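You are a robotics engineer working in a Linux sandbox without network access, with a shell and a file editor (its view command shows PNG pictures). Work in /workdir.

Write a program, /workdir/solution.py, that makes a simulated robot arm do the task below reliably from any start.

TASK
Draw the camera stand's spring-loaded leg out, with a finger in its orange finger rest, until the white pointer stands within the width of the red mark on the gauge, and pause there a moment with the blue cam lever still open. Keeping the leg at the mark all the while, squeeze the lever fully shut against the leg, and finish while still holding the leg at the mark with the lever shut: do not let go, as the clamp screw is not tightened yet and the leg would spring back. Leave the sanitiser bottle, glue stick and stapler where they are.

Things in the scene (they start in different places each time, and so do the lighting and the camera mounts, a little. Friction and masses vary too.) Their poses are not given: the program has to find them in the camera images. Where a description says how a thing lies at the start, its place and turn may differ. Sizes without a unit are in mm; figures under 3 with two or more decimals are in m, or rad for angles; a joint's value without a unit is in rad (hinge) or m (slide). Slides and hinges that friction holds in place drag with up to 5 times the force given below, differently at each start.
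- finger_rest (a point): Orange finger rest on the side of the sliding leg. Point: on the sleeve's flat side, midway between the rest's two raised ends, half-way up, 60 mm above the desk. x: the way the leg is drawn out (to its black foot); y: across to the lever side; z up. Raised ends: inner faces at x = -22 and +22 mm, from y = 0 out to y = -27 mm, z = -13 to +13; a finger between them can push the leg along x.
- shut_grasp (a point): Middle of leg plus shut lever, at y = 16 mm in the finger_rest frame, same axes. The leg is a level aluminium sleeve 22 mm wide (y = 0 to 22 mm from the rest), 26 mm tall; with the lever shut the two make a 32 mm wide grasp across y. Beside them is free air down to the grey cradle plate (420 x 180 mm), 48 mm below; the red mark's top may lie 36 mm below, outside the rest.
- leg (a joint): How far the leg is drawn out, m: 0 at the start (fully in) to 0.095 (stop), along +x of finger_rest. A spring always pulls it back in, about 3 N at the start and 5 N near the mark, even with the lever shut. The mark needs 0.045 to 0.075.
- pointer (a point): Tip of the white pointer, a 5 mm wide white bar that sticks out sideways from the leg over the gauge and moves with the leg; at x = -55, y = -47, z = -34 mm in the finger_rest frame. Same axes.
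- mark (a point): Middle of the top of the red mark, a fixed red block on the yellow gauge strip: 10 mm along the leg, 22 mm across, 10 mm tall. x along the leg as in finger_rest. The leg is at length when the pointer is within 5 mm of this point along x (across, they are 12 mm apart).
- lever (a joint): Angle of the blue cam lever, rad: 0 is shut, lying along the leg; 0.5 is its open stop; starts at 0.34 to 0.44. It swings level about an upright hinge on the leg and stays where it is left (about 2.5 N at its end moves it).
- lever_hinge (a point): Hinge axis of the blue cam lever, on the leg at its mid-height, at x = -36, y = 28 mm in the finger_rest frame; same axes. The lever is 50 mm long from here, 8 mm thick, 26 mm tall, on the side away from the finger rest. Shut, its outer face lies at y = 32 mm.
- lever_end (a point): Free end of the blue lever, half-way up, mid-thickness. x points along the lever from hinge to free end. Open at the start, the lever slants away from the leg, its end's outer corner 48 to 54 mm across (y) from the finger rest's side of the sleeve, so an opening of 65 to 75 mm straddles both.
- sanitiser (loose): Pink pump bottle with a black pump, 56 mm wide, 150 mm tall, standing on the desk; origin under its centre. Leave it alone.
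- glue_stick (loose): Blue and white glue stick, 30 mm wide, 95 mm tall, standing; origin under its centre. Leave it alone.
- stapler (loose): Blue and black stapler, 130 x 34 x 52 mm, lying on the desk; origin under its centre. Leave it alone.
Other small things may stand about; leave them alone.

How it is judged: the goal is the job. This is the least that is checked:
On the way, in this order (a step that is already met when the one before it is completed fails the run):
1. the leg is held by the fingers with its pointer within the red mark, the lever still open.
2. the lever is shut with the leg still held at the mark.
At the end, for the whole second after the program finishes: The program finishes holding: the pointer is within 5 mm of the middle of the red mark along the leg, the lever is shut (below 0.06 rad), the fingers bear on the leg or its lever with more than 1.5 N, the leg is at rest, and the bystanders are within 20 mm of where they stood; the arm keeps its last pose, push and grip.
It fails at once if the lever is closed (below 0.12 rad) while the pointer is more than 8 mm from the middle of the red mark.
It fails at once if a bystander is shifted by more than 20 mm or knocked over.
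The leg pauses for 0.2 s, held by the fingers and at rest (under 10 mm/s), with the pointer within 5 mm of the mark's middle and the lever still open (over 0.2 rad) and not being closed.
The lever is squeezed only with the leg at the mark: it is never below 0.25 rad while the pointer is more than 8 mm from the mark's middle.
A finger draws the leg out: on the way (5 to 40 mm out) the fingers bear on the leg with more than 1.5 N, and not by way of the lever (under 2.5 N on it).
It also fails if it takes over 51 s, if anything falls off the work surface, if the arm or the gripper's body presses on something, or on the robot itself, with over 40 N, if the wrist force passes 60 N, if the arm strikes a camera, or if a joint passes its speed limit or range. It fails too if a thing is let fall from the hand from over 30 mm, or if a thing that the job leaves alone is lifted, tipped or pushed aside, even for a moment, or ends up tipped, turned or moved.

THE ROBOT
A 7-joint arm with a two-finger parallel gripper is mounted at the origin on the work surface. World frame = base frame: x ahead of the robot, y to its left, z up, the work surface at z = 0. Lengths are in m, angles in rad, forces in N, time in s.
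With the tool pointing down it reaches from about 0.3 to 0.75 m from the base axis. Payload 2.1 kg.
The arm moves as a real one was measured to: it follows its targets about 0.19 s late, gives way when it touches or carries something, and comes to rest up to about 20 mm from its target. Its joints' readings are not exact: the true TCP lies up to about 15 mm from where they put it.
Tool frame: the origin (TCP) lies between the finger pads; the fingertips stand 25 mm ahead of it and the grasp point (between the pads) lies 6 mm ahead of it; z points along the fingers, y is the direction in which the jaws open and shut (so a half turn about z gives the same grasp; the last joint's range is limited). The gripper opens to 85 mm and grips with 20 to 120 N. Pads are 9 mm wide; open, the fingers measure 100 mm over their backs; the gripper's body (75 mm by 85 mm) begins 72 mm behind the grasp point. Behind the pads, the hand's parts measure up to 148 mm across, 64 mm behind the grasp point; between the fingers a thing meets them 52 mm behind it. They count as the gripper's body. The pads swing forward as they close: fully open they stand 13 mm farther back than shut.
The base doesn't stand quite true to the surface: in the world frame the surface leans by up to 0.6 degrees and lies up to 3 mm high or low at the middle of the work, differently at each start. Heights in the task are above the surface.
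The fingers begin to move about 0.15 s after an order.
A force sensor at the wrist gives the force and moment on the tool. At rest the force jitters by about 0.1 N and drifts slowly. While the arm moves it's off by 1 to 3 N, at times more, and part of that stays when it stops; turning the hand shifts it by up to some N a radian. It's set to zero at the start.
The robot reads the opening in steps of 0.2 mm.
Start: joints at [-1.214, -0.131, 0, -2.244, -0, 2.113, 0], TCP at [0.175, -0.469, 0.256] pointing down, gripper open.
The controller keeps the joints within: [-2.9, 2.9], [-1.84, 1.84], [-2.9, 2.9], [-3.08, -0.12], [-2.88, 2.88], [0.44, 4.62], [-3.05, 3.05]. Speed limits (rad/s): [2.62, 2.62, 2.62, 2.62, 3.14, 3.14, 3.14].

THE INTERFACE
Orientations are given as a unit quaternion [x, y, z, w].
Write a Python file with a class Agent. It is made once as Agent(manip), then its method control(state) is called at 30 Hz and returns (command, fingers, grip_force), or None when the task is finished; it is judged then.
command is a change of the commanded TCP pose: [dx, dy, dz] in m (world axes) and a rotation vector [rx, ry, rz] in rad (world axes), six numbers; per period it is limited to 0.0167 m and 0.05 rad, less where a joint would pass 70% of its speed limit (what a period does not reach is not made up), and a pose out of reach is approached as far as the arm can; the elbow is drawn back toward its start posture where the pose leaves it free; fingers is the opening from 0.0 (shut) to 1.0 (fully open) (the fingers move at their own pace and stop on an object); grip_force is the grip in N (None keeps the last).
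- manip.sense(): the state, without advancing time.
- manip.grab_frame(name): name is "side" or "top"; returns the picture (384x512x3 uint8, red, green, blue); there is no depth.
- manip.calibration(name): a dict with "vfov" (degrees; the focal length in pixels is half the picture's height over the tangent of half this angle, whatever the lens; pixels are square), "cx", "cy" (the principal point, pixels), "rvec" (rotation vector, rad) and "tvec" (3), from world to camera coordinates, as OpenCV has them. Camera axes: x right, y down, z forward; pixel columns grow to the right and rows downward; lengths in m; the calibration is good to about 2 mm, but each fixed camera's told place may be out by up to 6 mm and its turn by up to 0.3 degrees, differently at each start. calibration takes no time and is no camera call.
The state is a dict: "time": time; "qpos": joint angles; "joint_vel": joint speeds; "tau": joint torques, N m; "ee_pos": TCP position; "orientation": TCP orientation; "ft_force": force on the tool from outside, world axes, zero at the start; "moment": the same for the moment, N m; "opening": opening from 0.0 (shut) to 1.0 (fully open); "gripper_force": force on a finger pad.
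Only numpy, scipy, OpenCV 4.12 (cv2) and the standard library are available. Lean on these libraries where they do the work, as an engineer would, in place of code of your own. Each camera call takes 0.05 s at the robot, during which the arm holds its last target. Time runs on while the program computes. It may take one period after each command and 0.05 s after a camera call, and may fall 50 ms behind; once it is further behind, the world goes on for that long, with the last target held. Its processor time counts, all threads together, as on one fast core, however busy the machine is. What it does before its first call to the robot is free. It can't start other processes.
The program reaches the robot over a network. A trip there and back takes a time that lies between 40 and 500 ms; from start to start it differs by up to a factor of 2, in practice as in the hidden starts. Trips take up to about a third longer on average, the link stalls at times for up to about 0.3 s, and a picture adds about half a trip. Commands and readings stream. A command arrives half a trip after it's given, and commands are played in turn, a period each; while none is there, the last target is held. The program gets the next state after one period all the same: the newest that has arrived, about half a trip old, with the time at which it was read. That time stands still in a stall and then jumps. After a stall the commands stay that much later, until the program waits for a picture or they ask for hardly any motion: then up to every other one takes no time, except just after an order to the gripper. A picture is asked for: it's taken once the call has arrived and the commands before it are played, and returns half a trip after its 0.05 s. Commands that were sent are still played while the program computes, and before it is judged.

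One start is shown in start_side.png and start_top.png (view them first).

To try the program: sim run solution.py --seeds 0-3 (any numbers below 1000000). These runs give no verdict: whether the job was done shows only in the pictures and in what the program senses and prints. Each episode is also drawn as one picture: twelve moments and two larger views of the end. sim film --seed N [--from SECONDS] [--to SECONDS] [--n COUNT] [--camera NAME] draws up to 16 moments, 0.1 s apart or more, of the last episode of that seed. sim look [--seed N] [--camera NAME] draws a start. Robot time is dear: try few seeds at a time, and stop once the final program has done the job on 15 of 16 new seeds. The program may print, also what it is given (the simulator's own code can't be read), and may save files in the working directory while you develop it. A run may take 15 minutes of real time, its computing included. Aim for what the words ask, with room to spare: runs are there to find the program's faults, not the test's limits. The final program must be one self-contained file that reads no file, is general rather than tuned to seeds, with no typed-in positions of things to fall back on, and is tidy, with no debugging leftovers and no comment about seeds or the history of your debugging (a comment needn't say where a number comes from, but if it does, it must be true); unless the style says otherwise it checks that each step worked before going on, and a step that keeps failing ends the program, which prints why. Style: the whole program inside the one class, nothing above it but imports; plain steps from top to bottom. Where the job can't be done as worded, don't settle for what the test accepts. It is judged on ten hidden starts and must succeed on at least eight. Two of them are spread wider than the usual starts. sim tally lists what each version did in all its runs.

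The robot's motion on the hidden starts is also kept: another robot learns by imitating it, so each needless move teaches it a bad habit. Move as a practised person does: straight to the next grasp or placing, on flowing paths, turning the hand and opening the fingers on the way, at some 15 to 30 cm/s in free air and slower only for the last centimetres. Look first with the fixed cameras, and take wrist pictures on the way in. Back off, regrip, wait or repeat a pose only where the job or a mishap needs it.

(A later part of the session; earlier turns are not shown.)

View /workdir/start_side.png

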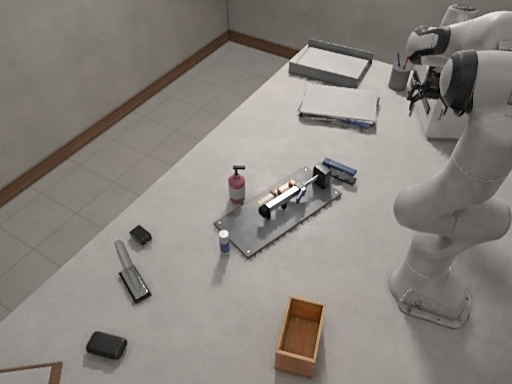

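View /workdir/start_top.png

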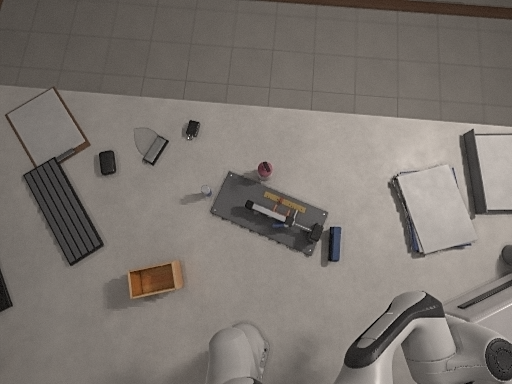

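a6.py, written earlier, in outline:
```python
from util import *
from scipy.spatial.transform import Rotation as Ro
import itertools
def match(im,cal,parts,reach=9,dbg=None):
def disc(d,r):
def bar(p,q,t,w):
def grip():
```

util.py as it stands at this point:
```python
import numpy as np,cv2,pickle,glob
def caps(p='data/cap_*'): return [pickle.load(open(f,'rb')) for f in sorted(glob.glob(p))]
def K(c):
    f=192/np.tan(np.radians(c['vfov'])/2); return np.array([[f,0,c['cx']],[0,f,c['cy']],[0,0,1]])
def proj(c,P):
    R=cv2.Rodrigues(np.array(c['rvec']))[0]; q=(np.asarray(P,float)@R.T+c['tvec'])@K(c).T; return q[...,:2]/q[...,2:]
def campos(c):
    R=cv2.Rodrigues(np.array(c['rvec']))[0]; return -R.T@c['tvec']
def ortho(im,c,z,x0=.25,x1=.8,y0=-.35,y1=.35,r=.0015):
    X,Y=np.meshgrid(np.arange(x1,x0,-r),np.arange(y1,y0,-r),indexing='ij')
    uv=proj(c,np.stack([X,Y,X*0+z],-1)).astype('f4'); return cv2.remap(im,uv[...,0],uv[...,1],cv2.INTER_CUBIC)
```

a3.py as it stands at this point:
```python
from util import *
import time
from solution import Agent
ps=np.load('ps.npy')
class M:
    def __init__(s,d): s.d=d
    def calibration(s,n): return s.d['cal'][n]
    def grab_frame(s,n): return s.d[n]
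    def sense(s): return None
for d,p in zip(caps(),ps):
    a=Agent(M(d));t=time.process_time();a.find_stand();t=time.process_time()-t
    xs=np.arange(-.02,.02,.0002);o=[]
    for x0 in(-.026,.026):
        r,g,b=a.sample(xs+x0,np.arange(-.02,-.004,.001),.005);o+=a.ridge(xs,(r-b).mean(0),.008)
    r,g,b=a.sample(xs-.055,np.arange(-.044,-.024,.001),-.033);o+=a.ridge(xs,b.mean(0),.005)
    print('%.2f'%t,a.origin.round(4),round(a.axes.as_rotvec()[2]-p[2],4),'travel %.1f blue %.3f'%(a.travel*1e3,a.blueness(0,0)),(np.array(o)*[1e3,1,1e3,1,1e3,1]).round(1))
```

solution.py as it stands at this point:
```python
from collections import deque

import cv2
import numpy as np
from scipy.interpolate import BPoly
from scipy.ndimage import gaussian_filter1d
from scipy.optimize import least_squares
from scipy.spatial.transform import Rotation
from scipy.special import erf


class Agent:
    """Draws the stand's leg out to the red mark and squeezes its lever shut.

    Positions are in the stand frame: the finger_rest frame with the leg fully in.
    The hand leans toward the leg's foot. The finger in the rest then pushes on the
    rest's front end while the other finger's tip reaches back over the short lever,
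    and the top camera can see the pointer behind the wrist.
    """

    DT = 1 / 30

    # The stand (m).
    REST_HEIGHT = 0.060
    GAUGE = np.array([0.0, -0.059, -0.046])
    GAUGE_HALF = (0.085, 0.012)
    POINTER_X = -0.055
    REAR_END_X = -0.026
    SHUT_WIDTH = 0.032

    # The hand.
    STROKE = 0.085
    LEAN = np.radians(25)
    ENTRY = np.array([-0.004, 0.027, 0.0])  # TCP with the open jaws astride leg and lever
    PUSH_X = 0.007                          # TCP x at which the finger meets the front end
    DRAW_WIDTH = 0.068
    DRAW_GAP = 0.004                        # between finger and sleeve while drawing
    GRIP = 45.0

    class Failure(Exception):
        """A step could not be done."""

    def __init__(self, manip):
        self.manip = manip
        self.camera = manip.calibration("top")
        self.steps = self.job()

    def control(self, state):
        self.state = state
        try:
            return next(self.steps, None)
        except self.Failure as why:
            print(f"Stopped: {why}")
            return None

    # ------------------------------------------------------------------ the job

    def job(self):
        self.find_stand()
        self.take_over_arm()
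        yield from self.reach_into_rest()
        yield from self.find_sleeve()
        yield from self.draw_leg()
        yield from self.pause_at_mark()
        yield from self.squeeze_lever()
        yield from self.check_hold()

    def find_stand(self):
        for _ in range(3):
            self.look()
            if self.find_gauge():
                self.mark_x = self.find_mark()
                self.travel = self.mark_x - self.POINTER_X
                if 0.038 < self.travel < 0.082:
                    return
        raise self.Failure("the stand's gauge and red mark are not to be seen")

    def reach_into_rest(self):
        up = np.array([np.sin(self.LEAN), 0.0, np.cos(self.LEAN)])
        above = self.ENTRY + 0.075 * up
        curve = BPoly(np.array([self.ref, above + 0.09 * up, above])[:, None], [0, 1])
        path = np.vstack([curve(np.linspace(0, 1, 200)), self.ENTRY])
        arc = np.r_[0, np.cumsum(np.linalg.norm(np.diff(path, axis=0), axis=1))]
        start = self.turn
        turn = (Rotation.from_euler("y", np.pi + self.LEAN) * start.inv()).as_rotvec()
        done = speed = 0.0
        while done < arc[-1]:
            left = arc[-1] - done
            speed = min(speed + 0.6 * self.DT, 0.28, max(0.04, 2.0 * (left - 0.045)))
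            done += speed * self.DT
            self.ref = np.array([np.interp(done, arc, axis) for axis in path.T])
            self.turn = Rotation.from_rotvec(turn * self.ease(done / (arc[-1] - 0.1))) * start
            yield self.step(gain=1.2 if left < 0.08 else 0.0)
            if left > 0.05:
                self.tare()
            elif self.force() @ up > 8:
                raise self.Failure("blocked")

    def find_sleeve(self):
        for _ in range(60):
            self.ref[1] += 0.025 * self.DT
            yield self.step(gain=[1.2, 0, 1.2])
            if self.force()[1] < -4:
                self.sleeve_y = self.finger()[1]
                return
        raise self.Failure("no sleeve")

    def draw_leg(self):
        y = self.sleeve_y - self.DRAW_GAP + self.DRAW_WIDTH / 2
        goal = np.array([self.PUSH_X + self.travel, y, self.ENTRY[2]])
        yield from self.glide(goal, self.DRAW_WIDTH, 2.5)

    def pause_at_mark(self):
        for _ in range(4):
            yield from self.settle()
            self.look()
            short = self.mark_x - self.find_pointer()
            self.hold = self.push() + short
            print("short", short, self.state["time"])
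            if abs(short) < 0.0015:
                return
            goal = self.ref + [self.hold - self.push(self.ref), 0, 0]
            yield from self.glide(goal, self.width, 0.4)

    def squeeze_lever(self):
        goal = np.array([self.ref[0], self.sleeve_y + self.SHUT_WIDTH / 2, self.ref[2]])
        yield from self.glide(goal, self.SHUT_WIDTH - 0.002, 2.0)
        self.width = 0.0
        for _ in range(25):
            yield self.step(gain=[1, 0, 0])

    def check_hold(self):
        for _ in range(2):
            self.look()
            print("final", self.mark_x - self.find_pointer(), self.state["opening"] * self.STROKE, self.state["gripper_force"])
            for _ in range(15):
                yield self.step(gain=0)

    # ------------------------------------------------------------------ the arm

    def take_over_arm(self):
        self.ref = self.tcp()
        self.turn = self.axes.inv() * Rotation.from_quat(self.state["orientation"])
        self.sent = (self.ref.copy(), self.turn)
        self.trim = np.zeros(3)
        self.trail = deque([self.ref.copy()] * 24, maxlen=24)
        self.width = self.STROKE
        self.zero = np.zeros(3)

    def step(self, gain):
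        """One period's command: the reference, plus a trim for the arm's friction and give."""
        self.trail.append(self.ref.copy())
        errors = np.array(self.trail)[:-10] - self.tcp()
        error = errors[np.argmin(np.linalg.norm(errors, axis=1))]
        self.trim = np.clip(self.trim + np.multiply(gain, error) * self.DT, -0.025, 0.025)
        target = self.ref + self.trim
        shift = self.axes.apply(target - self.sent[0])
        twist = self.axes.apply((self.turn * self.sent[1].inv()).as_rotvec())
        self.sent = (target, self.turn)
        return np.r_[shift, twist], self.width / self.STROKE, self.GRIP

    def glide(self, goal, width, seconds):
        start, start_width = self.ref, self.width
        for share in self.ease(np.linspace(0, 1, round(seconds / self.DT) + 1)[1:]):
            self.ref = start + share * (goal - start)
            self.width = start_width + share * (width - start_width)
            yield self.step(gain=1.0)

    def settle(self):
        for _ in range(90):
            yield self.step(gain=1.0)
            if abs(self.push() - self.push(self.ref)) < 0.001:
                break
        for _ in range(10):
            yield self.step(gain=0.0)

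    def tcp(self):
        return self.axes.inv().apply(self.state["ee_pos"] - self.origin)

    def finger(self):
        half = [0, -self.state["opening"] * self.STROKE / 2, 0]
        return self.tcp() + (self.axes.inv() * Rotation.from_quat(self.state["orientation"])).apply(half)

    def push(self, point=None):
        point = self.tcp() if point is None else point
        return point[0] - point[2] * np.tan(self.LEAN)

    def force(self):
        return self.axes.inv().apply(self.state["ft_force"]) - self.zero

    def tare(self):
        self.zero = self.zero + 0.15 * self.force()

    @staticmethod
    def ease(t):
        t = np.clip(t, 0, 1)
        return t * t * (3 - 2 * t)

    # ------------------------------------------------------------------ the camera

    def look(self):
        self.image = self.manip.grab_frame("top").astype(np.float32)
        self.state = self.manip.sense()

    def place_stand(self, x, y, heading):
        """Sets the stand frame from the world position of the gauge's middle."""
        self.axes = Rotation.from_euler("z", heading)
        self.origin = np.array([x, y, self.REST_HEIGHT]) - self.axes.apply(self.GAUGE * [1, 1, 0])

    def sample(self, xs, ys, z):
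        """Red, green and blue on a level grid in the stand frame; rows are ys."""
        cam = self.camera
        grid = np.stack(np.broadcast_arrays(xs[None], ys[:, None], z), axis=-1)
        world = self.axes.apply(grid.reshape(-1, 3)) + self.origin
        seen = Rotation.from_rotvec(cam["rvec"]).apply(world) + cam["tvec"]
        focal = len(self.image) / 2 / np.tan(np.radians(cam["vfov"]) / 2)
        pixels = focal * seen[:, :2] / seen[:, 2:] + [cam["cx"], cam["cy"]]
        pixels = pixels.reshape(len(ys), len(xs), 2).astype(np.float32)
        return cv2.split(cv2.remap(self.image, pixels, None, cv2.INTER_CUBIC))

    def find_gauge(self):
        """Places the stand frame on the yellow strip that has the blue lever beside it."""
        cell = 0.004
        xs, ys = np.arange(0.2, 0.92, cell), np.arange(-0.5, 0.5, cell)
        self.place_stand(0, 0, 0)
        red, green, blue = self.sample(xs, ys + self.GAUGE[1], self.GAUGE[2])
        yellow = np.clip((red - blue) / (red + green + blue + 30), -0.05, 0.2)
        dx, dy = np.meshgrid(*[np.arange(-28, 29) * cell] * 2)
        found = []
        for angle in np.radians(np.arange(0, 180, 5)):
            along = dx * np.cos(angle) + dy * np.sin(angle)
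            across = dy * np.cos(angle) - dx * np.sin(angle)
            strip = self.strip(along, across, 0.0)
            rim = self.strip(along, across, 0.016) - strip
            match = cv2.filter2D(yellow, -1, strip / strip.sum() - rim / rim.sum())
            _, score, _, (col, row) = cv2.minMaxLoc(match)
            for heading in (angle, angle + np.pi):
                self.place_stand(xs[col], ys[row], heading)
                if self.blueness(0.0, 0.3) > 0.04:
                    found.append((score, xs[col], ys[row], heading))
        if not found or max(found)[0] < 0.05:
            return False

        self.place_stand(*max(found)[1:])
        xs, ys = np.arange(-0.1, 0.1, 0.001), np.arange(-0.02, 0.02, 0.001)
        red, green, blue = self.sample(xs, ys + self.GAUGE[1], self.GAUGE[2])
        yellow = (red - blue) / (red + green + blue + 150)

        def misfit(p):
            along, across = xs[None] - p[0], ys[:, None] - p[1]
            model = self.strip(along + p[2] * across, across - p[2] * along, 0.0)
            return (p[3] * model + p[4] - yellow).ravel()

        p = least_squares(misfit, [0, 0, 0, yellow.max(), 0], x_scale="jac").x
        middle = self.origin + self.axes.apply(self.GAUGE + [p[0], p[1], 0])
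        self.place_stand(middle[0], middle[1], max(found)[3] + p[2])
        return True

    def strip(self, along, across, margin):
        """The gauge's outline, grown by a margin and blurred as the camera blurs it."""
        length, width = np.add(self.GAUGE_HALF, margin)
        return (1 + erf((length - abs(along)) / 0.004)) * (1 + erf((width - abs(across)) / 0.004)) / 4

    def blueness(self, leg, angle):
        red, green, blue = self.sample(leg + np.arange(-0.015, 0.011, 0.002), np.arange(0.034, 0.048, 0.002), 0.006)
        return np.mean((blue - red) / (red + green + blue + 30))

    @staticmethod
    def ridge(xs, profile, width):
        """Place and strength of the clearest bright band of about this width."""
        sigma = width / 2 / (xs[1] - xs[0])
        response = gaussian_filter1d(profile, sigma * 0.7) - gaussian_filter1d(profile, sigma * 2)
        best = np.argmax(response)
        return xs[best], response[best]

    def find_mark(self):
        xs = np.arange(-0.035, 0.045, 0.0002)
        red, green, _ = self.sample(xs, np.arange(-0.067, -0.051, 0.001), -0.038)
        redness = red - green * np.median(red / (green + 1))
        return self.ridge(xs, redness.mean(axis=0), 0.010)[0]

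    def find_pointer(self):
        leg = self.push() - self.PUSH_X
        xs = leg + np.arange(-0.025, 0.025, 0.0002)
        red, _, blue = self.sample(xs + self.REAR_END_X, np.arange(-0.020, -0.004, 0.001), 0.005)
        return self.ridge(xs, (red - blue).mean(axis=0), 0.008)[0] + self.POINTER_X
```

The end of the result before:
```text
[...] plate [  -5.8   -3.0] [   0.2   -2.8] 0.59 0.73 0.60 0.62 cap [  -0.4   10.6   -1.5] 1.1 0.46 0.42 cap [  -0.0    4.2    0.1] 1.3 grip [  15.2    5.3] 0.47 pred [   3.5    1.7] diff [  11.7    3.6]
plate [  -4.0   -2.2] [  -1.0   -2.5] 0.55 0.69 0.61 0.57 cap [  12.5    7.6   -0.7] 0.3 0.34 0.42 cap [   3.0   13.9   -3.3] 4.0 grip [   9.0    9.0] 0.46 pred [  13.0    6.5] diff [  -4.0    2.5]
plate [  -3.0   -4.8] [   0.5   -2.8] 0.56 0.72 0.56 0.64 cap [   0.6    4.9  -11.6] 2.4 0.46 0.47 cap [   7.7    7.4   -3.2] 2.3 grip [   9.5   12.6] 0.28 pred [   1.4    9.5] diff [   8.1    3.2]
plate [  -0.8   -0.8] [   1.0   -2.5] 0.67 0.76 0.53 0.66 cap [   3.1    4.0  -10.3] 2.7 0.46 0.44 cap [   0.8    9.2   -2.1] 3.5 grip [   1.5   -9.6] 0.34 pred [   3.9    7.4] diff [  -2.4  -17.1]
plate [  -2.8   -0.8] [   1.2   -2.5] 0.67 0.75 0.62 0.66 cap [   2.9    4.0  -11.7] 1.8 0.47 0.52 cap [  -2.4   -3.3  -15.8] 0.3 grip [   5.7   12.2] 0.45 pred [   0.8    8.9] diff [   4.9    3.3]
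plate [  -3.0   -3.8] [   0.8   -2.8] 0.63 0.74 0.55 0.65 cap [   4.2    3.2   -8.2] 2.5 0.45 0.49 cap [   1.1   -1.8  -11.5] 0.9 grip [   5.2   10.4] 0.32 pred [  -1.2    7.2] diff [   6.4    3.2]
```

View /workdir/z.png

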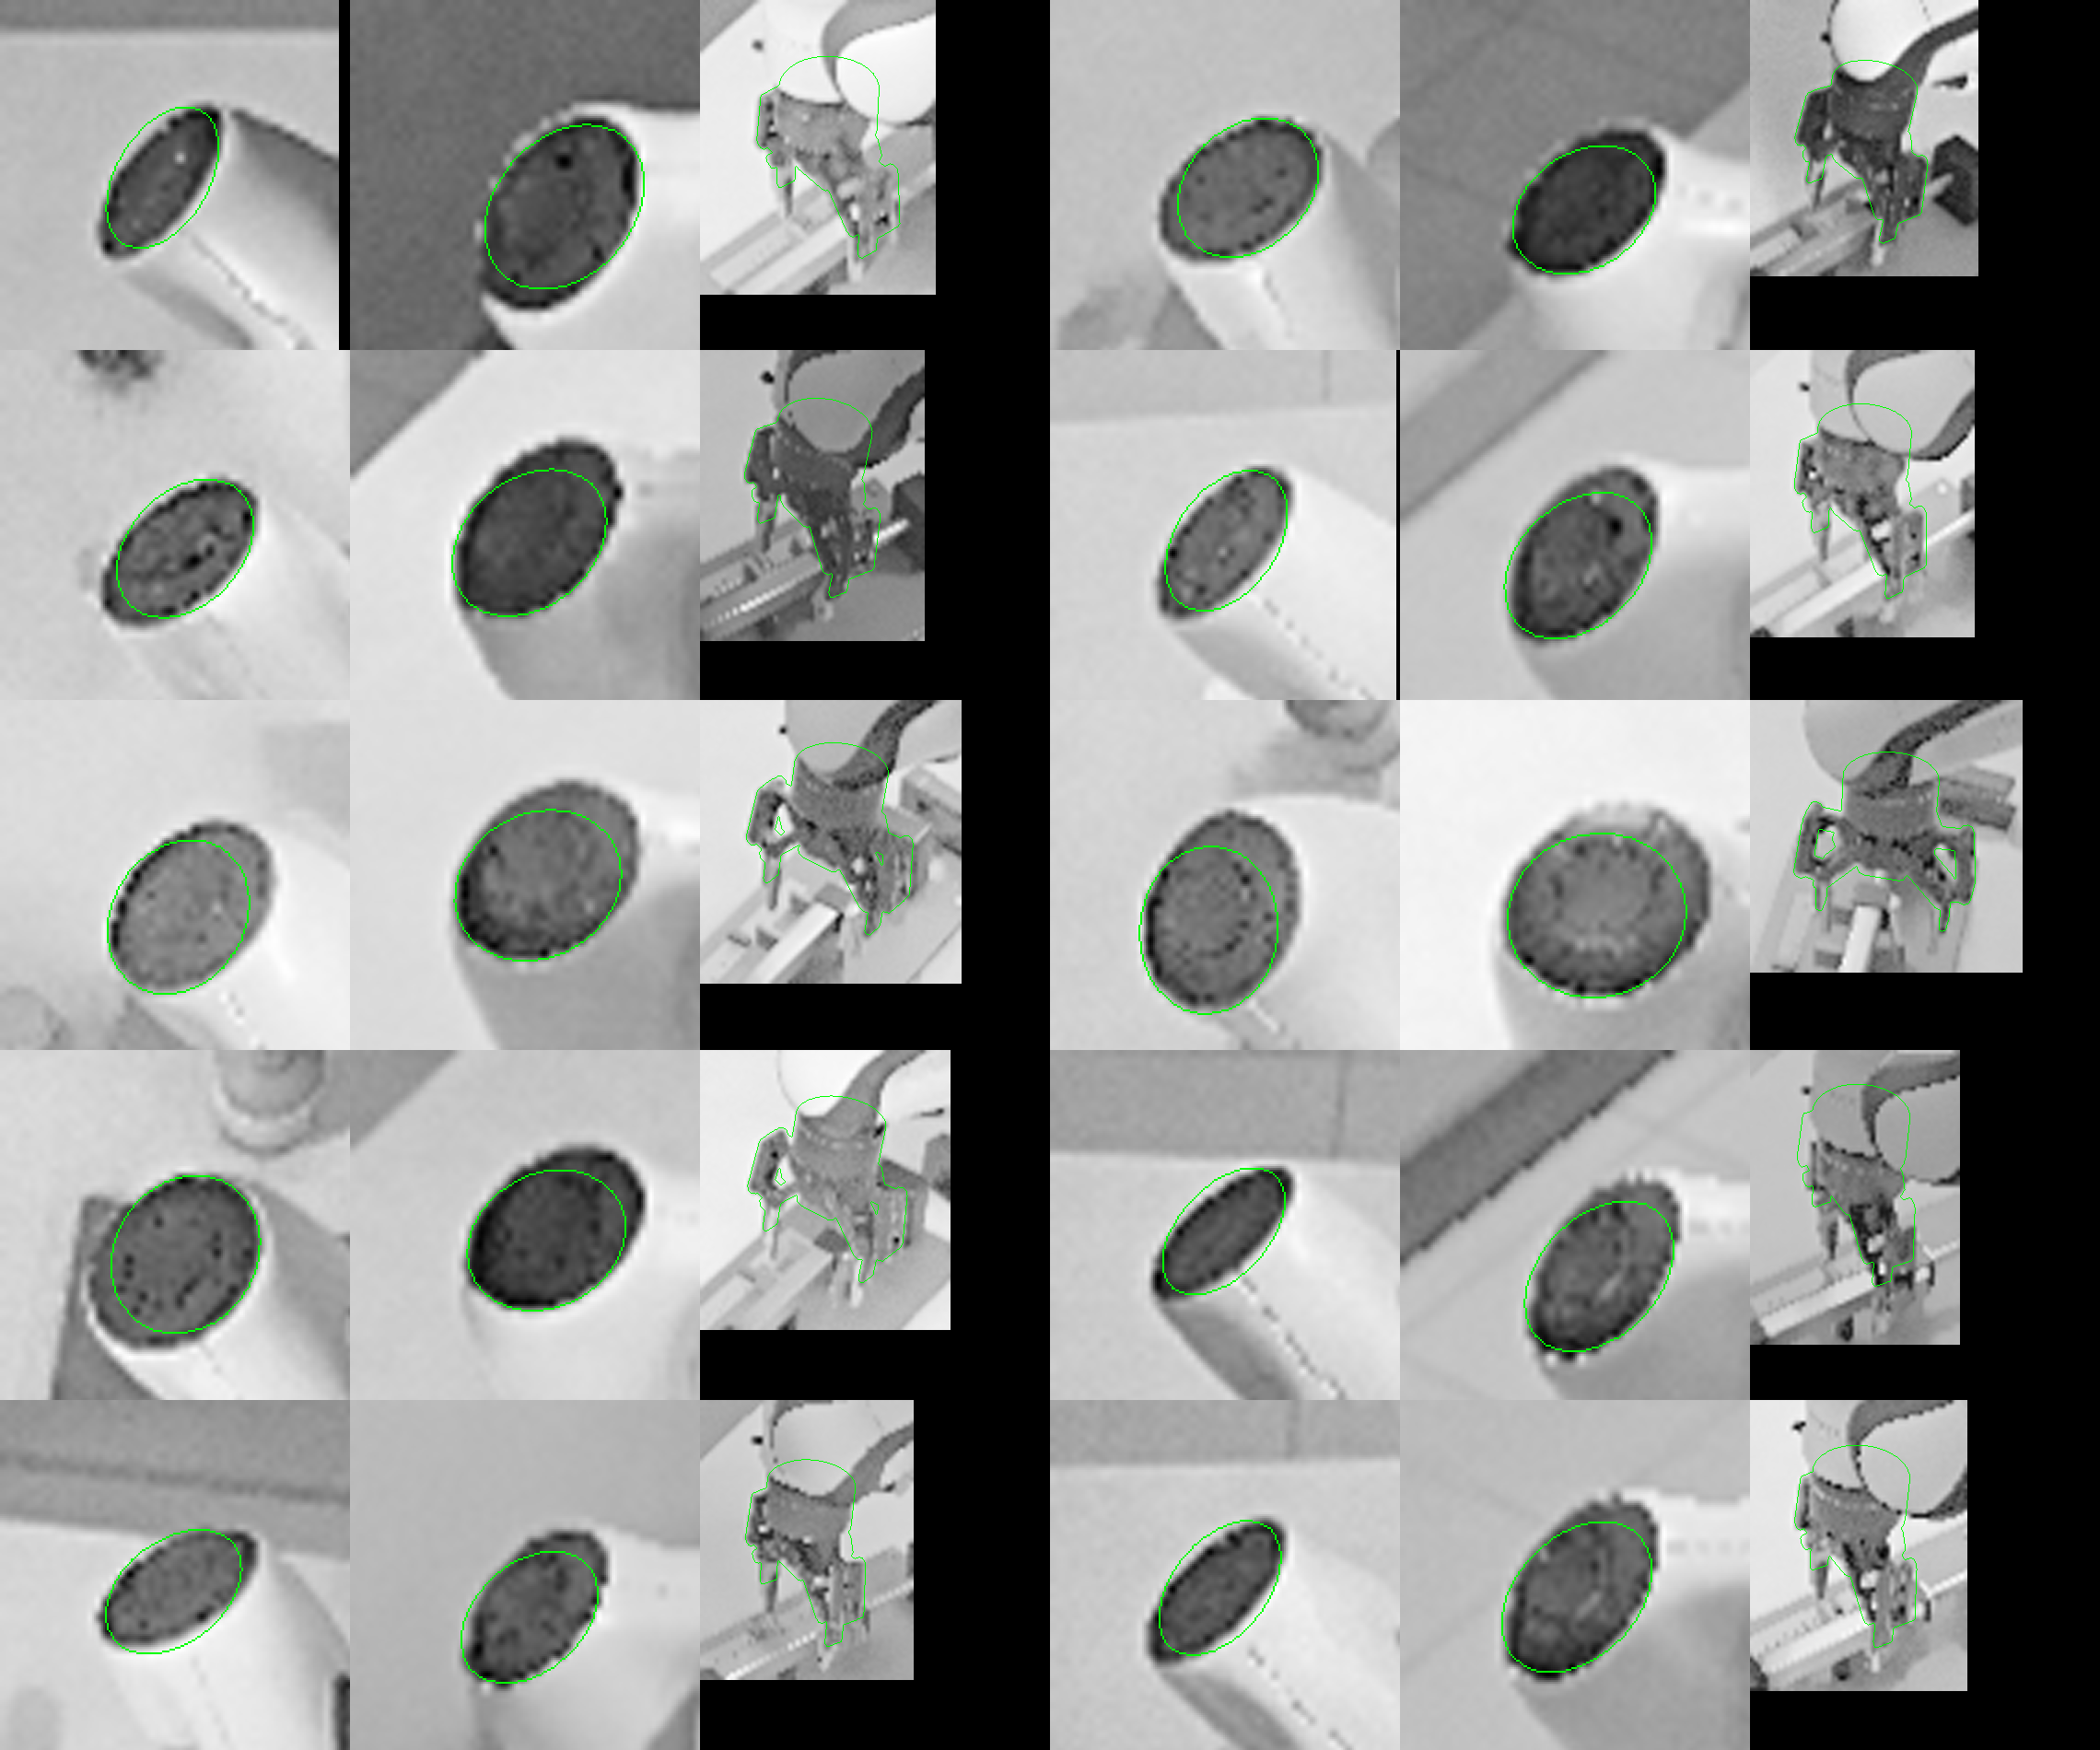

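```bash
cd /workdir; cat > a7.py <<'E'
from a6 import *
from scipy.optimize import minimize
D=caps('data/hov*')
def l6(st): return Ro.from_quat(st['orientation'])*Ro.from_euler('z',-st['qpos'][6])
def cap(p,c=(0,0,-.345)):
    t=np.linspace(0,2*np.pi,32);x=p[0]*np.cos(t);y=p[1]*np.sin(t)
    return np.c_[x,y,p[2]*x+p[3]*y]+c
if __name__=='__main__':
  print(l6(D[0]['pics'][0]['top_st']).as_matrix()*10)
  def sc(q):
    p=q*[.01,.01,.3,.3];s=[]
    for d in D[::2]:
      for k in(1,2):
        for n in('top','side'):
          st=d['pics'][k][n+'_st'];s.append(match(d['pics'][k][n],d['cal'][n],[l6(st).apply(cap(p))+st['ee_pos']],10)[1])
    return -np.mean(s)
  r=minimize(sc,[3.1,3.1,0,0],method='Nelder-Mead',options=dict(initial_simplex=np.array([3.1,3.1,0,0])+np.vstack([np.zeros(4),np.eye(4)*.4]),xatol=.01,fatol=1e-3))
  print(list(r.x*[.01,.01,.3,.3]),r.fun)
E
python3 a7.py
```

```text
[[   3.5   -9.4   -0.0]
 [  -9.4   -3.5    0.0]
 [  -0.0    0.0  -10.0]]
[np.float64(0.033260968581172355), np.float64(0.033093602126794096), np.float64(0.22104933832635001), np.float64(0.03562187326962241)] -0.8845711261034012
```

```bash
cd /workdir; cat > a8.py <<'E'
from a7 import *
P=[.0332,.0331,.22,.02]
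rows=[];rhs=[];N=len(D);M=[]
for i,d in enumerate(D):
  o,a=d['pose'];F=Ro.from_euler('z',a);cal=d['cal']
  plate=[F.apply([(x,y,z) for x in(-.170,.250) for y in(-.088,.092) for z in(-.048,-.06)])+o]
  ps,ms=match(d['pics'][0]['side'],cal['side'],plate);pt,mt=match(d['pics'][0]['top'],cal['top'],plate)
  print('plate',ps,pt,'%.2f %.2f'%(ms,mt),end=' ')
  E=[]
  for k,p in enumerate(d['pics'][1:]):
    A=[];b=[]
    for n in('top','side'):
      st=p[n+'_st'];c=l6(st).apply(cap(P))+st['ee_pos']
      sh,m=match(p[n],cal[n],[c],12);print('%.2f'%m,end=' ')
      A.append(jac(cal[n],c.mean(0)));b.append(sh-(ps if n=='side' else pt))
    A=np.vstack(A);b=np.hstack(b);e=np.linalg.lstsq(A,b,rcond=None)[0];E.append(e);print('cap',F.inv().apply(e),'%.1f'%np.linalg.norm(A@e-b),end=' ')
  R=Ro.from_quat(st['orientation']);J=jac(cal['side'],st['ee_pos']+R.apply([0,0,-.06]));k=np.linalg.norm(J[0])
  s0=J@E[1]+ps;dp=np.linalg.pinv(J)@s0*1e-3
  sh,m=match(p['side'],cal['side'],[R.apply(g)+st['ee_pos']+dp for g in grip()],5);sh=sh+s0
  print('grip',(sh-ps)/k,'%.2f'%m,'diff',(sh-ps-J@E[1])/k)
E
python3 a8.py
```

```text
plate [   2.8    0.8] [   0.0   -0.2] 0.68 0.77 0.93 0.81 cap [   3.6    1.0   -0.7] 0.9 0.91 0.67 cap [   3.7   -2.6   -4.3] 0.1 grip [  -0.5    3.3] 0.31 diff [   3.6    0.0]
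plate [  -1.2    2.0] [   0.8   -0.5] 0.55 0.67 0.93 0.85 cap [  -0.8    3.4   -0.5] 0.4 0.94 0.78 cap [  -0.3    2.7   -3.9] 0.1 grip [   0.1    4.2] 0.46 diff [  -1.7    0.0]
plate [  -4.2   -1.0] [   0.0   -0.5] 0.65 0.82 0.95 0.89 cap [  -5.0    9.0    5.7] 0.0 0.93 0.85 cap [  -4.2    7.8    0.8] 0.2 grip [  11.0    1.7] 0.34 diff [   3.0   -0.8]
plate [  -1.5    0.0] [  -0.2   -0.2] 0.65 0.73 0.96 0.95 cap [   1.4    2.4   -2.5] 0.1 0.93 0.71 cap [   1.0    1.6   -4.0] 0.6 grip [   0.4    4.9] 0.44 diff [  -0.0    0.8]
plate [  -3.0   -1.8] [  -0.2   -0.2] 0.61 0.72 0.95 0.94 cap [  -4.4    5.1    2.7] 0.0 0.90 0.84 cap [  -5.0    4.9   -1.6] 0.1 grip [   6.8    1.1] 0.47 diff [   0.0    0.8]
plate [  -1.0   -2.0] [   0.0    0.0] 0.58 0.68 0.95 0.89 cap [   6.4    2.6    0.0] 0.4 0.89 0.84 cap [   6.6    3.3   -1.6] 0.7 grip [  -0.3    8.5] 0.46 diff [  -2.2    2.2]
plate [  -0.5   -3.5] [   0.2   -0.2] 0.61 0.73 0.88 0.93 cap [   5.4    8.6    0.5] 0.6 0.92 0.74 cap [   5.8    8.1   -2.7] 0.1 grip [   1.5    9.2] 0.28 diff [  -1.6    0.8]
plate [   0.8    1.2] [   0.0    0.0] 0.70 0.75 0.93 0.91 cap [   1.3    4.6   -1.9] 1.1 0.88 0.76 cap [   0.8    1.9   -4.2] 0.5 grip [   4.2    4.3] 0.31 diff [   3.7    0.0]
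plate [  -0.8    0.8] [   0.5   -0.2] 0.70 0.74 0.93 0.93 cap [   2.3    4.5   -3.3] 0.4 0.94 0.84 cap [   2.3    2.3   -6.8] 0.1 grip [  -1.1    7.1] 0.45 diff [  -0.8    0.0]
plate [  -1.0   -2.0] [   0.0   -0.2] 0.68 0.74 0.94 0.92 cap [   3.8    4.3   -0.2] 0.3 0.90 0.79 cap [   4.4    2.1   -3.1] 0.0 grip [  -0.4    5.9] 0.32 diff [   2.2    0.7]
```

```bash
cd /workdir; cat > solution.py <<'E'
from collections import deque

import cv2
import numpy as np
from scipy.interpolate import BPoly
from scipy.ndimage import gaussian_filter1d
from scipy.optimize import least_squares
from scipy.spatial.transform import Rotation
from scipy.special import erf


class Agent:
    """Draws the stand's leg out to the red mark and squeezes its lever shut.

    Positions are in metres in the stand frame: the finger_rest frame with the leg fully in.
    The hand leans toward the leg's foot. One finger then pushes on the rest's front end
    while the other's tip reaches back over the short lever, and the top camera sees the
    pointer past the wrist. Each step is a generator of commands, one per control period.
    """

    DT = 1 / 30

    # The stand.
    REST_HEIGHT = 0.060
    GAUGE = np.array([0.0, -0.059, -0.046])
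    GAUGE_HALF_SIZE = (0.085, 0.012)
    PLATE = [(x, y, z) for x in (-0.170, 0.250) for y in (-0.088, 0.092) for z in (-0.060, -0.048)]
    POINTER_X = -0.055
    REAR_END_X = -0.0255     # middle of the rest's rear end
    COLLAR_X = -0.030        # where the black collar meets the bright sleeve
    SHUT_Y = 0.016
    SHUT_WIDTH = 0.032

    # The round dark cap on top of the wrist, in the frame of the last link but one.
    CAP = np.array([0.0, 0.0, -0.345])
    CAP_RADIUS = 0.033
    CAP_SLOPE = 0.22

    # The grasp.
    STROKE = 0.085
    OPEN_WIDTH = 0.076
    GRIP = 70.0
    LEAN = np.radians(25)
    UP = np.array([np.sin(LEAN), 0.0, np.cos(LEAN)])  # back along the fingers
    ENTRY = np.array([-0.002, 0.027, 0.002])          # TCP with the jaws astride leg and lever
    HOVER = ENTRY + 0.062 * UP
    MEET = 0.007                                      # push() as the finger meets the front end

    class Failure(Exception):
        """A step could not be done."""

    def __init__(self, manip):
        self.manip = manip
        self.cameras = {name: manip.calibration(name) for name in ("top", "side")}
        self.images = {}
        self.hand_error = np.zeros(3)  # true TCP less the one read from the joints
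        self.force_zero = np.zeros(3)
        self.width = self.STROKE
        self.steps = self.job()

    def control(self, state):
        self.state = state
        try:
            return next(self.steps, None)
        except self.Failure as why:
            print(f"Stopped: {why}.")
            return None

    # ---------------------------------------------------------------- the job

    def job(self):
        self.find_stand()
        yield from self.fly_to_rest()
        self.find_hand()
        yield from self.enter_rest()
        yield from self.draw_leg()
        yield from self.squeeze_lever()
        yield from self.check_hold()

    def find_stand(self):
        """Sets the stand frame, and how far the leg has to be drawn."""
        for _ in range(3):
            self.look("top")
            if self.find_gauge():
                self.travel = self.find_mark() - self.POINTER_X
                if 0.040 < self.travel < 0.080:
                    return
        raise self.Failure("the gauge and its red mark are not to be seen")

    def fly_to_rest(self):
        """One curve to just above the rest, turning the hand and setting the jaws on the way."""
        self.start_from_here()
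        curve = BPoly(np.array([self.goal, self.HOVER + 0.12 * self.UP, self.HOVER])[:, None], [0, 1])
        path = curve(np.linspace(0, 1, 200))
        arc = np.r_[0, np.cumsum(np.linalg.norm(np.diff(path, axis=0), axis=1))]
        done = speed = 0.0
        while done < arc[-1]:
            speed = min(speed + 0.6 * self.DT, 0.27, np.sqrt(0.7 * (arc[-1] - done)))
            done += speed * self.DT
            share = self.ease(done / arc[-1])
            self.goal = np.array([np.interp(done, arc, axis) for axis in path.T])
            self.width = self.STROKE + share * (self.OPEN_WIDTH - self.STROKE)
            self.lean_hand(share)
            yield self.command(gain=0.0)
        yield from self.stay(0.15)

    def find_hand(self):
        """Measures where the hand truly is beside the stand, from the wrist cap in both cameras."""
        for _ in range(3):
            rows, shifts = [], []
            for name in ("side", "top"):
                self.look(name)
                cap = self.cap_outline()
                cap_shift, cap_score = self.match_outline(name, cap)
                plate_shift, plate_score = self.match_outline(name, self.PLATE)
                if name == "top":  # the stand frame comes from this camera
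                    plate_shift, plate_score = 0.0, 1.0
                if cap_score > 0.55 and plate_score > 0.3:
                    middle = cap.mean(axis=0)
                    rows.append((self.project(name, middle + 0.001 * np.eye(3)) - self.project(name, middle)).T)
                    shifts.append(cap_shift - plate_shift)
            if rows:
                rows.append(0.06 * np.eye(3))  # what the cameras leave open stays near zero
                error = np.linalg.lstsq(np.vstack(rows), np.r_[np.hstack(shifts), 0, 0, 0], rcond=None)[0] / 1000
                if np.linalg.norm(error) < 0.03:
                    self.hand_error = error
                    return
        raise self.Failure("the hand is not to be seen above the stand")

    def enter_rest(self):
        """Slides the fingers in along their length; if one lands on something, lifts and aims beside it."""
        for shift_x in (-0.007, 0.014, 0.0):
            if (yield from self.descend()):
                return
            moment = self.to_stand(self.state["moment"]) - self.moment_zero
            lever_side = moment[0] > 0
            self.goal = self.tcp()
            self.trail.clear()
            yield from self.glide(self.goal + 0.025 * self.UP, 0.6, gain=0.0)
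            yield from self.stay(0.6)
            self.hand_error = self.hand_error - ([0, 0.008, 0] if lever_side else [shift_x, -0.005, 0])
        raise self.Failure("the finger does not go into the rest")

    def descend(self):
        """Returns whether the fingers got down to the entry pose without meeting anything."""
        self.start_from_here()
        self.force_zero = self.to_stand(self.state["ft_force"])
        self.moment_zero = self.to_stand(self.state["moment"])
        height = (self.goal - self.ENTRY) @ self.UP
        aside = self.goal - self.ENTRY - height * self.UP
        speed = 0.0
        for period in range(240):
            share = self.ease(period * self.DT / 0.6)
            off_line = np.linalg.norm(np.cross(self.tcp() - self.ENTRY, self.UP))
            pace = np.interp(height, [0.0, 0.006, 0.020, 0.036, 0.048], [0.02, 0.04, 0.03, 0.03, 0.05])
            if 0.024 < height < 0.036:  # the fingertips are about to pass the top of the leg
                pace *= np.interp(off_line, [0.004, 0.007], [1.0, 0.15])
            speed += np.clip(pace - speed, -0.3 * self.DT, 0.3 * self.DT)
            height = max(height - speed * self.DT, 0.0)
            self.goal = self.ENTRY + height * self.UP + (1 - share) * aside
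            self.lean_hand(share)
            yield self.command()
            if self.force() @ self.UP > 7.0:
                return False
            if (self.tcp() - self.ENTRY) @ self.UP < 0.012:
                return True
        return False

    def draw_leg(self):
        """Draws the leg out and rests there until the camera shows the pointer at the mark."""
        goal = self.ENTRY + [self.MEET + self.travel - self.push(self.ENTRY), 0, 0]
        yield from self.glide(goal, 1.8)
        yield from self.set_pointer(0.002)

    def set_pointer(self, tolerance):
        """Brings the pointer to rest at the mark; returns by how much it is short."""
        for _ in range(5):
            yield from self.settle()
            short = self.travel - self.find_leg()
            self.goal = self.goal + [self.push(self.tcp()) - self.push(self.goal), 0, 0]
            if abs(short) < tolerance:
                return short
            yield from self.glide(self.goal + [short, 0, 0], 0.4)
        raise self.Failure("the pointer does not come to rest at the mark")

    def squeeze_lever(self):
        """Closes the jaws while the hand moves over to the middle of leg and shut lever."""
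        goal = np.array([self.goal[0], self.SHUT_Y, self.goal[2]])
        yield from self.glide(goal, 1.6, width=self.SHUT_WIDTH - 0.008)
        self.width = 0.0
        for _ in range(90):
            yield self.command(gain=[1.2, 0, 0])
            if self.state["gripper_force"] > 0.8 * self.GRIP and self.gap() < self.SHUT_WIDTH:
                break
        if not self.SHUT_WIDTH - 0.006 < self.gap() < self.SHUT_WIDTH:
            raise self.Failure(f"the jaws stand at {self.gap() * 1000:.1f} mm, so the lever is not shut")

    def check_hold(self):
        short = yield from self.set_pointer(0.003)
        print(f"Holding: pointer {-short * 1000:+.1f} mm from the mark, jaws at {self.gap() * 1000:.1f} mm.")

    # ---------------------------------------------------------------- the arm

    def start_from_here(self):
        """Takes the arm's present pose as the goal from which the next move starts."""
        self.goal = self.tcp()
        self.turn = self.first_turn = self.hand_turn()
        self.sent = (self.goal, self.turn)
        self.trim = np.zeros(3)
        self.trail = deque(maxlen=24)

    def lean_hand(self, share):
        full = Rotation.from_euler("y", np.pi + self.LEAN) * self.first_turn.inv()
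        self.turn = Rotation.from_rotvec(share * full.as_rotvec()) * self.first_turn

    def command(self, gain=1.2):
        """One period's command: the goal, plus a trim that makes up for friction and load.

        The readings come late by a varying time, so they are compared with the nearest of
        the goals sent 0.33 to 0.8 s ago. Small errors across the leg are let be.
        """
        self.trail.append(self.goal)
        errors = np.array(self.trail)[:max(len(self.trail) - 10, 1)] - self.tcp()
        error = errors[np.argmin(np.linalg.norm(errors, axis=1))]
        error[0] = self.push(error)
        error[1:] -= np.clip(error[1:], -0.0015, 0.0015)
        self.trim = np.clip(self.trim + np.multiply(gain, error) * self.DT, -0.03, 0.03)
        target = self.goal + self.trim
        shift = self.axes.apply(target - self.sent[0])
        twist = self.axes.apply((self.turn * self.sent[1].inv()).as_rotvec())
        self.sent = (target, self.turn)
        return np.r_[shift, twist], self.width / self.STROKE, self.GRIP

    def glide(self, goal, seconds, width=None, gain=1.2):
        start, start_width = self.goal, self.width
        for share in self.ease(np.linspace(0, 1, round(seconds / self.DT) + 1)[1:]):
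            self.goal = start + share * (goal - start)
            if width is not None:
                self.width = start_width + share * (width - start_width)
            yield self.command(gain)

    def stay(self, seconds):
        for _ in range(round(seconds / self.DT)):
            yield self.command(gain=0.0)

    def settle(self):
        """Waits until the leg has come to rest near its goal."""
        recent = deque(maxlen=6)
        for _ in range(90):
            yield self.command(gain=[1.2, 0, 0])
            recent.append(self.push(self.tcp() - self.goal))
            if len(recent) == recent.maxlen and np.ptp(recent) < 0.0005 and abs(recent[-1]) < 0.0012:
                return

    def to_stand(self, vector):
        return self.axes.inv().apply(vector)

    def tcp(self):
        return self.to_stand(self.state["ee_pos"] - self.origin) + self.hand_error

    def hand_turn(self):
        return self.axes.inv() * Rotation.from_quat(self.state["orientation"])

    def push(self, point):
        """How far along the leg the leaning finger stands, with the TCP at this point."""
        return point[0] - point[2] * np.tan(self.LEAN)

    def gap(self):
        return self.state["opening"] * self.STROKE

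    def force(self):
        return self.to_stand(self.state["ft_force"]) - self.force_zero

    @staticmethod
    def ease(t):
        t = np.clip(t, 0, 1)
        return t * t * (3 - 2 * t)

    # ---------------------------------------------------------------- the cameras

    def look(self, name):
        self.images[name] = self.manip.grab_frame(name).astype(np.float32)
        self.state = self.manip.sense()

    def place_stand(self, x, y, heading):
        """Sets the stand frame from the world position of the gauge's middle."""
        self.axes = Rotation.from_euler("z", heading)
        self.origin = np.array([x, y, self.REST_HEIGHT]) - self.axes.apply(self.GAUGE * [1, 1, 0])

    def project(self, name, points):
        camera = self.cameras[name]
        world = self.axes.apply(np.reshape(points, (-1, 3))) + self.origin
        seen = Rotation.from_rotvec(camera["rvec"]).apply(world) + camera["tvec"]
        focal = len(self.images[name]) / 2 / np.tan(np.radians(camera["vfov"]) / 2)
        return focal * seen[:, :2] / seen[:, 2:] + [camera["cx"], camera["cy"]]

    def sample(self, xs, ys, z):
        """The top picture's red, green and blue on a level grid; a row for each y."""
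        grid = np.stack(np.broadcast_arrays(xs[None], ys[:, None], z), axis=-1)
        pixels = self.project("top", grid).reshape(len(ys), len(xs), 2).astype(np.float32)
        return cv2.split(np.maximum(cv2.remap(self.images["top"], pixels, None, cv2.INTER_CUBIC), 0))

    def find_gauge(self):
        """Places the stand frame on the yellow strip that has the blue lever beside it."""
        cell = 0.004
        xs, ys = np.arange(0.2, 0.92, cell), np.arange(-0.5, 0.5, cell)
        self.place_stand(0, 0, 0)
        red, green, blue = self.sample(xs, ys + self.GAUGE[1], self.GAUGE[2])
        yellow = np.clip((red - blue) / (red + green + blue + 30), -0.05, 0.2)
        dx, dy = np.meshgrid(*[np.arange(-28, 29) * cell] * 2)
        found = []
        for angle in np.radians(np.arange(0, 180, 5)):
            along = dx * np.cos(angle) + dy * np.sin(angle)
            across = dy * np.cos(angle) - dx * np.sin(angle)
            strip = self.strip(along, across)
            rim = self.strip(along, across, margin=0.016) - strip
            match = cv2.filter2D(yellow, -1, strip / strip.sum() - rim / rim.sum())
            _, score, _, (column, row) = cv2.minMaxLoc(match)
            for heading in (angle, angle + np.pi):
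                self.place_stand(xs[column], ys[row], heading)
                red, green, blue = self.sample(np.arange(-0.015, 0.011, 0.002), np.arange(0.034, 0.048, 0.002), 0.006)
                if score > 0.04 and np.mean((blue - red) / (red + green + blue + 30)) > 0.02:
                    found.append((score, xs[column], ys[row], heading))
        if not found:
            return False

        _, x, y, heading = max(found)
        self.place_stand(x, y, heading)
        xs, ys = np.arange(-0.1, 0.1, 0.001), np.arange(-0.02, 0.02, 0.001)
        red, green, blue = self.sample(xs, ys + self.GAUGE[1], self.GAUGE[2])
        yellow = (red - blue) / (red + green + blue + 150)

        def misfit(guess):
            x0, y0, skew, contrast, ground = guess
            along, across = xs[None] - x0, ys[:, None] - y0
            return (contrast * self.strip(along + skew * across, across - skew * along) + ground - yellow).ravel()

        x0, y0, skew, _, _ = least_squares(misfit, [0, 0, 0, yellow.max(), 0], x_scale="jac").x
        x, y, _ = self.origin + self.axes.apply(self.GAUGE + [x0, y0, 0])
        self.place_stand(x, y, heading + skew)
        return True

    def strip(self, along, across, margin=0.0):
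        """The gauge's shape, grown by a margin and blurred about as the camera blurs it."""
        length, width = np.add(self.GAUGE_HALF_SIZE, margin)
        return (1 + erf((length - abs(along)) / 0.004)) * (1 + erf((width - abs(across)) / 0.004)) / 4

    def find_mark(self):
        xs = np.arange(-0.035, 0.045, 0.0002)
        red, green, _ = self.sample(xs, np.arange(-0.067, -0.051, 0.001), -0.038)
        return self.band(xs, red - green * np.median(red / (green + 1)), 0.010)

    def find_leg(self):
        """How far the leg is out, by its pointer, its rest and its collar; two must agree."""
        for _ in range(3):
            self.look("top")
            legs = self.read_leg(self.push(self.tcp()) - self.MEET)
            close = legs[abs(legs - np.median(legs)) < 0.002]
            if len(close) > 1:
                return close.mean()
        raise self.Failure("the leg is not to be seen where the finger should have drawn it")

    def read_leg(self, expected):
        xs = expected + np.arange(-0.02, 0.02, 0.0002)
        _, _, white = self.sample(xs + self.POINTER_X, np.arange(-0.044, -0.024, 0.001), -0.033)
        red, _, blue = self.sample(xs + self.REAR_END_X, np.arange(-0.020, -0.004, 0.001), 0.005)
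        _, sleeve, _ = self.sample(xs + self.COLLAR_X, np.arange(0.004, 0.018, 0.001), 0.014)
        rise = gaussian_filter1d(sleeve.mean(axis=0), 12, order=1)
        ahead = xs > expected - 0.014  # leaves out the bright ring behind the collar
        return np.array([self.band(xs, white, 0.005), self.band(xs, red - blue, 0.008), xs[np.argmax(rise * ahead)]])

    @staticmethod
    def band(xs, patch, width):
        """The x of the clearest bright band of about this width across the patch."""
        profile, sigma = patch.mean(axis=0), width / 2 / (xs[1] - xs[0])
        return xs[np.argmax(gaussian_filter1d(profile, 0.7 * sigma) - gaussian_filter1d(profile, 2 * sigma))]

    def cap_outline(self):
        angles = np.linspace(0, 2 * np.pi, 32, endpoint=False)
        rim = self.CAP_RADIUS * np.c_[np.cos(angles), np.sin(angles), self.CAP_SLOPE * np.cos(angles)]
        link = self.hand_turn() * Rotation.from_euler("z", -self.state["qpos"][6])
        return self.tcp() + link.apply(self.CAP + rim)

    def match_outline(self, name, points):
        """By how many pixels a dark convex thing lies off its expected place, and the fit (0 to 1)."""
        zoom, reach = 4, 12
        pixels = self.project(name, points)
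        corner = np.floor(pixels.min(axis=0)).astype(int) - 3
        size = np.ceil(pixels.max(axis=0)).astype(int) + 3 - corner
        shape = np.zeros(size[::-1] * zoom, np.float32)
        hull = cv2.convexHull(np.round(((pixels - corner + 0.5) * zoom - 0.5) * 16).astype(np.int32))
        cv2.fillConvexPoly(shape, hull, 1.0, shift=4)
        grey = np.log(self.images[name].mean(axis=2) + 15)
        crop = cv2.getRectSubPix(grey, (size + 2 * reach).tolist(), (corner + (size - 1) / 2).tolist())
        crop = cv2.resize(crop, None, fx=zoom, fy=zoom, interpolation=cv2.INTER_CUBIC)

        def slopes(image):
            return np.dstack(np.gradient(cv2.GaussianBlur(image, (0, 0), zoom / 2))) * zoom

        seen, wanted = slopes(crop), -slopes(shape)
        seen /= np.hypot(np.linalg.norm(seen, axis=2, keepdims=True), 0.15)
        wanted /= np.linalg.norm(wanted, axis=2).sum()
        _, score, _, best = cv2.minMaxLoc(cv2.matchTemplate(seen, wanted, cv2.TM_CCORR))
        return np.array(best) / zoom - reach, score
E
cat > a3.py <<'E'
from util import *
import time
from solution import Agent
np.set_printoptions(precision=1,suppress=True,linewidth=220,formatter={'float':'{:6.1f}'.format})
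class M:
    def __init__(s,d): s.d=d;s.p=d['pics'][0] if 'pics' in d else d
    def calibration(s,n): return s.d['cal'][n]
    def grab_frame(s,n): s.n=n;return s.p[n]
    def sense(s): return s.p.get(s.n+'_st')
L=[]
for d in caps()+caps('data/hov*'):
    m=M(d);a=Agent(m);a.find_stand();L.append(a.read_leg(0)*1e3)
    print('travel %.1f'%(a.travel*1e3),L[-1],end=' ')
    if 'pics' in d:
        a.look('side');s0=a.match_outline('side',a.PLATE)
        m.p=d['pics'][1];t=time.process_time();a.find_hand();t=time.process_time()-t;s1=a.match_outline('side',a.PLATE)
        print(a.read_leg(0)*1e3,'err',a.hand_error*1e3,s0[0],s1[0],'%.2f %.2f t%.2f'%(s0[1],s1[1],t),a.project('side',a.cap_outline()).mean(0),a.state['qpos'],end='')
    print()
print(np.mean(L,0),np.std(L,0))
E
python3 a3.py
```

```text
travel 62.2 [  -0.0    0.2    3.8] 
travel 53.8 [  -0.0   -0.2    3.6] 
travel 47.6 [  -0.2    1.0    5.2] 
travel 69.0 [  -0.6   -0.8    3.4] 
travel 45.2 [  -0.4   -0.0    4.2] 
travel 64.4 [   0.8    1.6    6.6] 
travel 74.6 [  -0.8   -0.4    4.4] 
travel 53.0 [  -0.2   -0.0    4.0] 
travel 46.6 [   0.6    0.6    5.2] [   0.2   -0.2    5.4] err [   4.1    1.0   -0.8] [   2.8    1.0] [   2.8    0.8] 0.66 0.55 t0.09 [ 130.4  177.7] [   0.2    0.8    0.3   -1.4   -0.6    1.7    2.5]
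travel 59.4 [  -1.0   -0.4    3.2] [  -1.0   -0.6    3.4] err [  -1.8    0.6   -3.1] [  -1.2    2.0] [  -1.0    1.8] 0.54 0.46 t0.08 [ 234.8  107.1] [  -0.4    0.4    0.4   -1.9   -0.7    2.1    2.3]
travel 51.2 [   1.4    1.6    6.6] [   1.4    1.6    6.8] err [  -4.6    7.9    4.5] [  -4.2   -1.0] [  -4.2   -1.2] 0.62 0.53 t0.10 [ 228.5  137.1] [  -0.5    0.3    0.7   -2.2   -0.6    2.0    2.6]
travel 55.2 [  -0.6   -0.4    4.8] [  -0.8   -0.4    4.6] err [   2.0    2.0   -2.2] [  -1.5    0.0] [  -1.2    0.0] 0.63 0.54 t0.09 [ 173.2  143.3] [  -0.0    0.6    0.4   -1.6   -0.6    1.8    2.5]
travel 63.4 [  -0.8   -0.4    4.8] [  -0.8   -0.2    4.8] err [  -3.5    4.3    2.2] [  -3.0   -1.8] [  -2.8   -2.0] 0.59 0.55 t0.08 [ 259.2  131.3] [  -0.8    0.1    0.9   -2.5   -0.7    2.3    2.2]
travel 64.0 [  -0.8   -0.6    5.0] [  -0.8   -0.6    4.8] err [   6.9    2.5   -0.2] [  -1.0   -2.0] [  -1.0   -2.2] 0.55 0.42 t0.08 [ 257.2  164.6] [  -1.5   -0.2    1.7   -2.5   -0.4    2.6    1.8]
travel 50.4 [  -1.0   -0.6    3.8] [  -1.0   -1.0    3.8] err [   4.8    7.2   -2.0] [  -0.5   -3.5] [  -0.2   -4.0] 0.60 0.55 t0.08 [ 265.9  117.8] [  -0.7    0.2    0.6   -2.4   -0.8    2.3    2.1]
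travel 61.0 [  -0.4   -0.2    4.4] [  -0.4   -0.6    4.4] err [   1.7    4.3   -2.1] [   0.8    1.2] [   0.8    1.2] 0.69 0.58 t0.10 [ 150.3  156.6] [   0.1    0.7    0.4   -1.5   -0.5    1.7    2.6]
travel 73.2 [  -1.0   -0.6    3.8] [  -1.0   -1.0    3.8] err [   1.3    3.4   -3.3] [  -1.0    1.0] [  -1.0    1.0] 0.67 0.65 t0.09 [ 188.1  117.4] [  -0.1    0.6    0.3   -1.6   -0.6    1.9    2.4]
travel 54.2 [  -0.6   -0.8    4.2] [  -0.6   -1.0    4.0] err [   4.1    3.8   -1.0] [  -1.0   -2.0] [  -1.0   -2.2] 0.66 0.58 t0.09 [ 153.3  152.1] [   0.0    0.7    0.4   -1.6   -0.6    1.8    2.6]
[  -0.3   -0.0    4.5] [   0.7    0.7    0.9]
```

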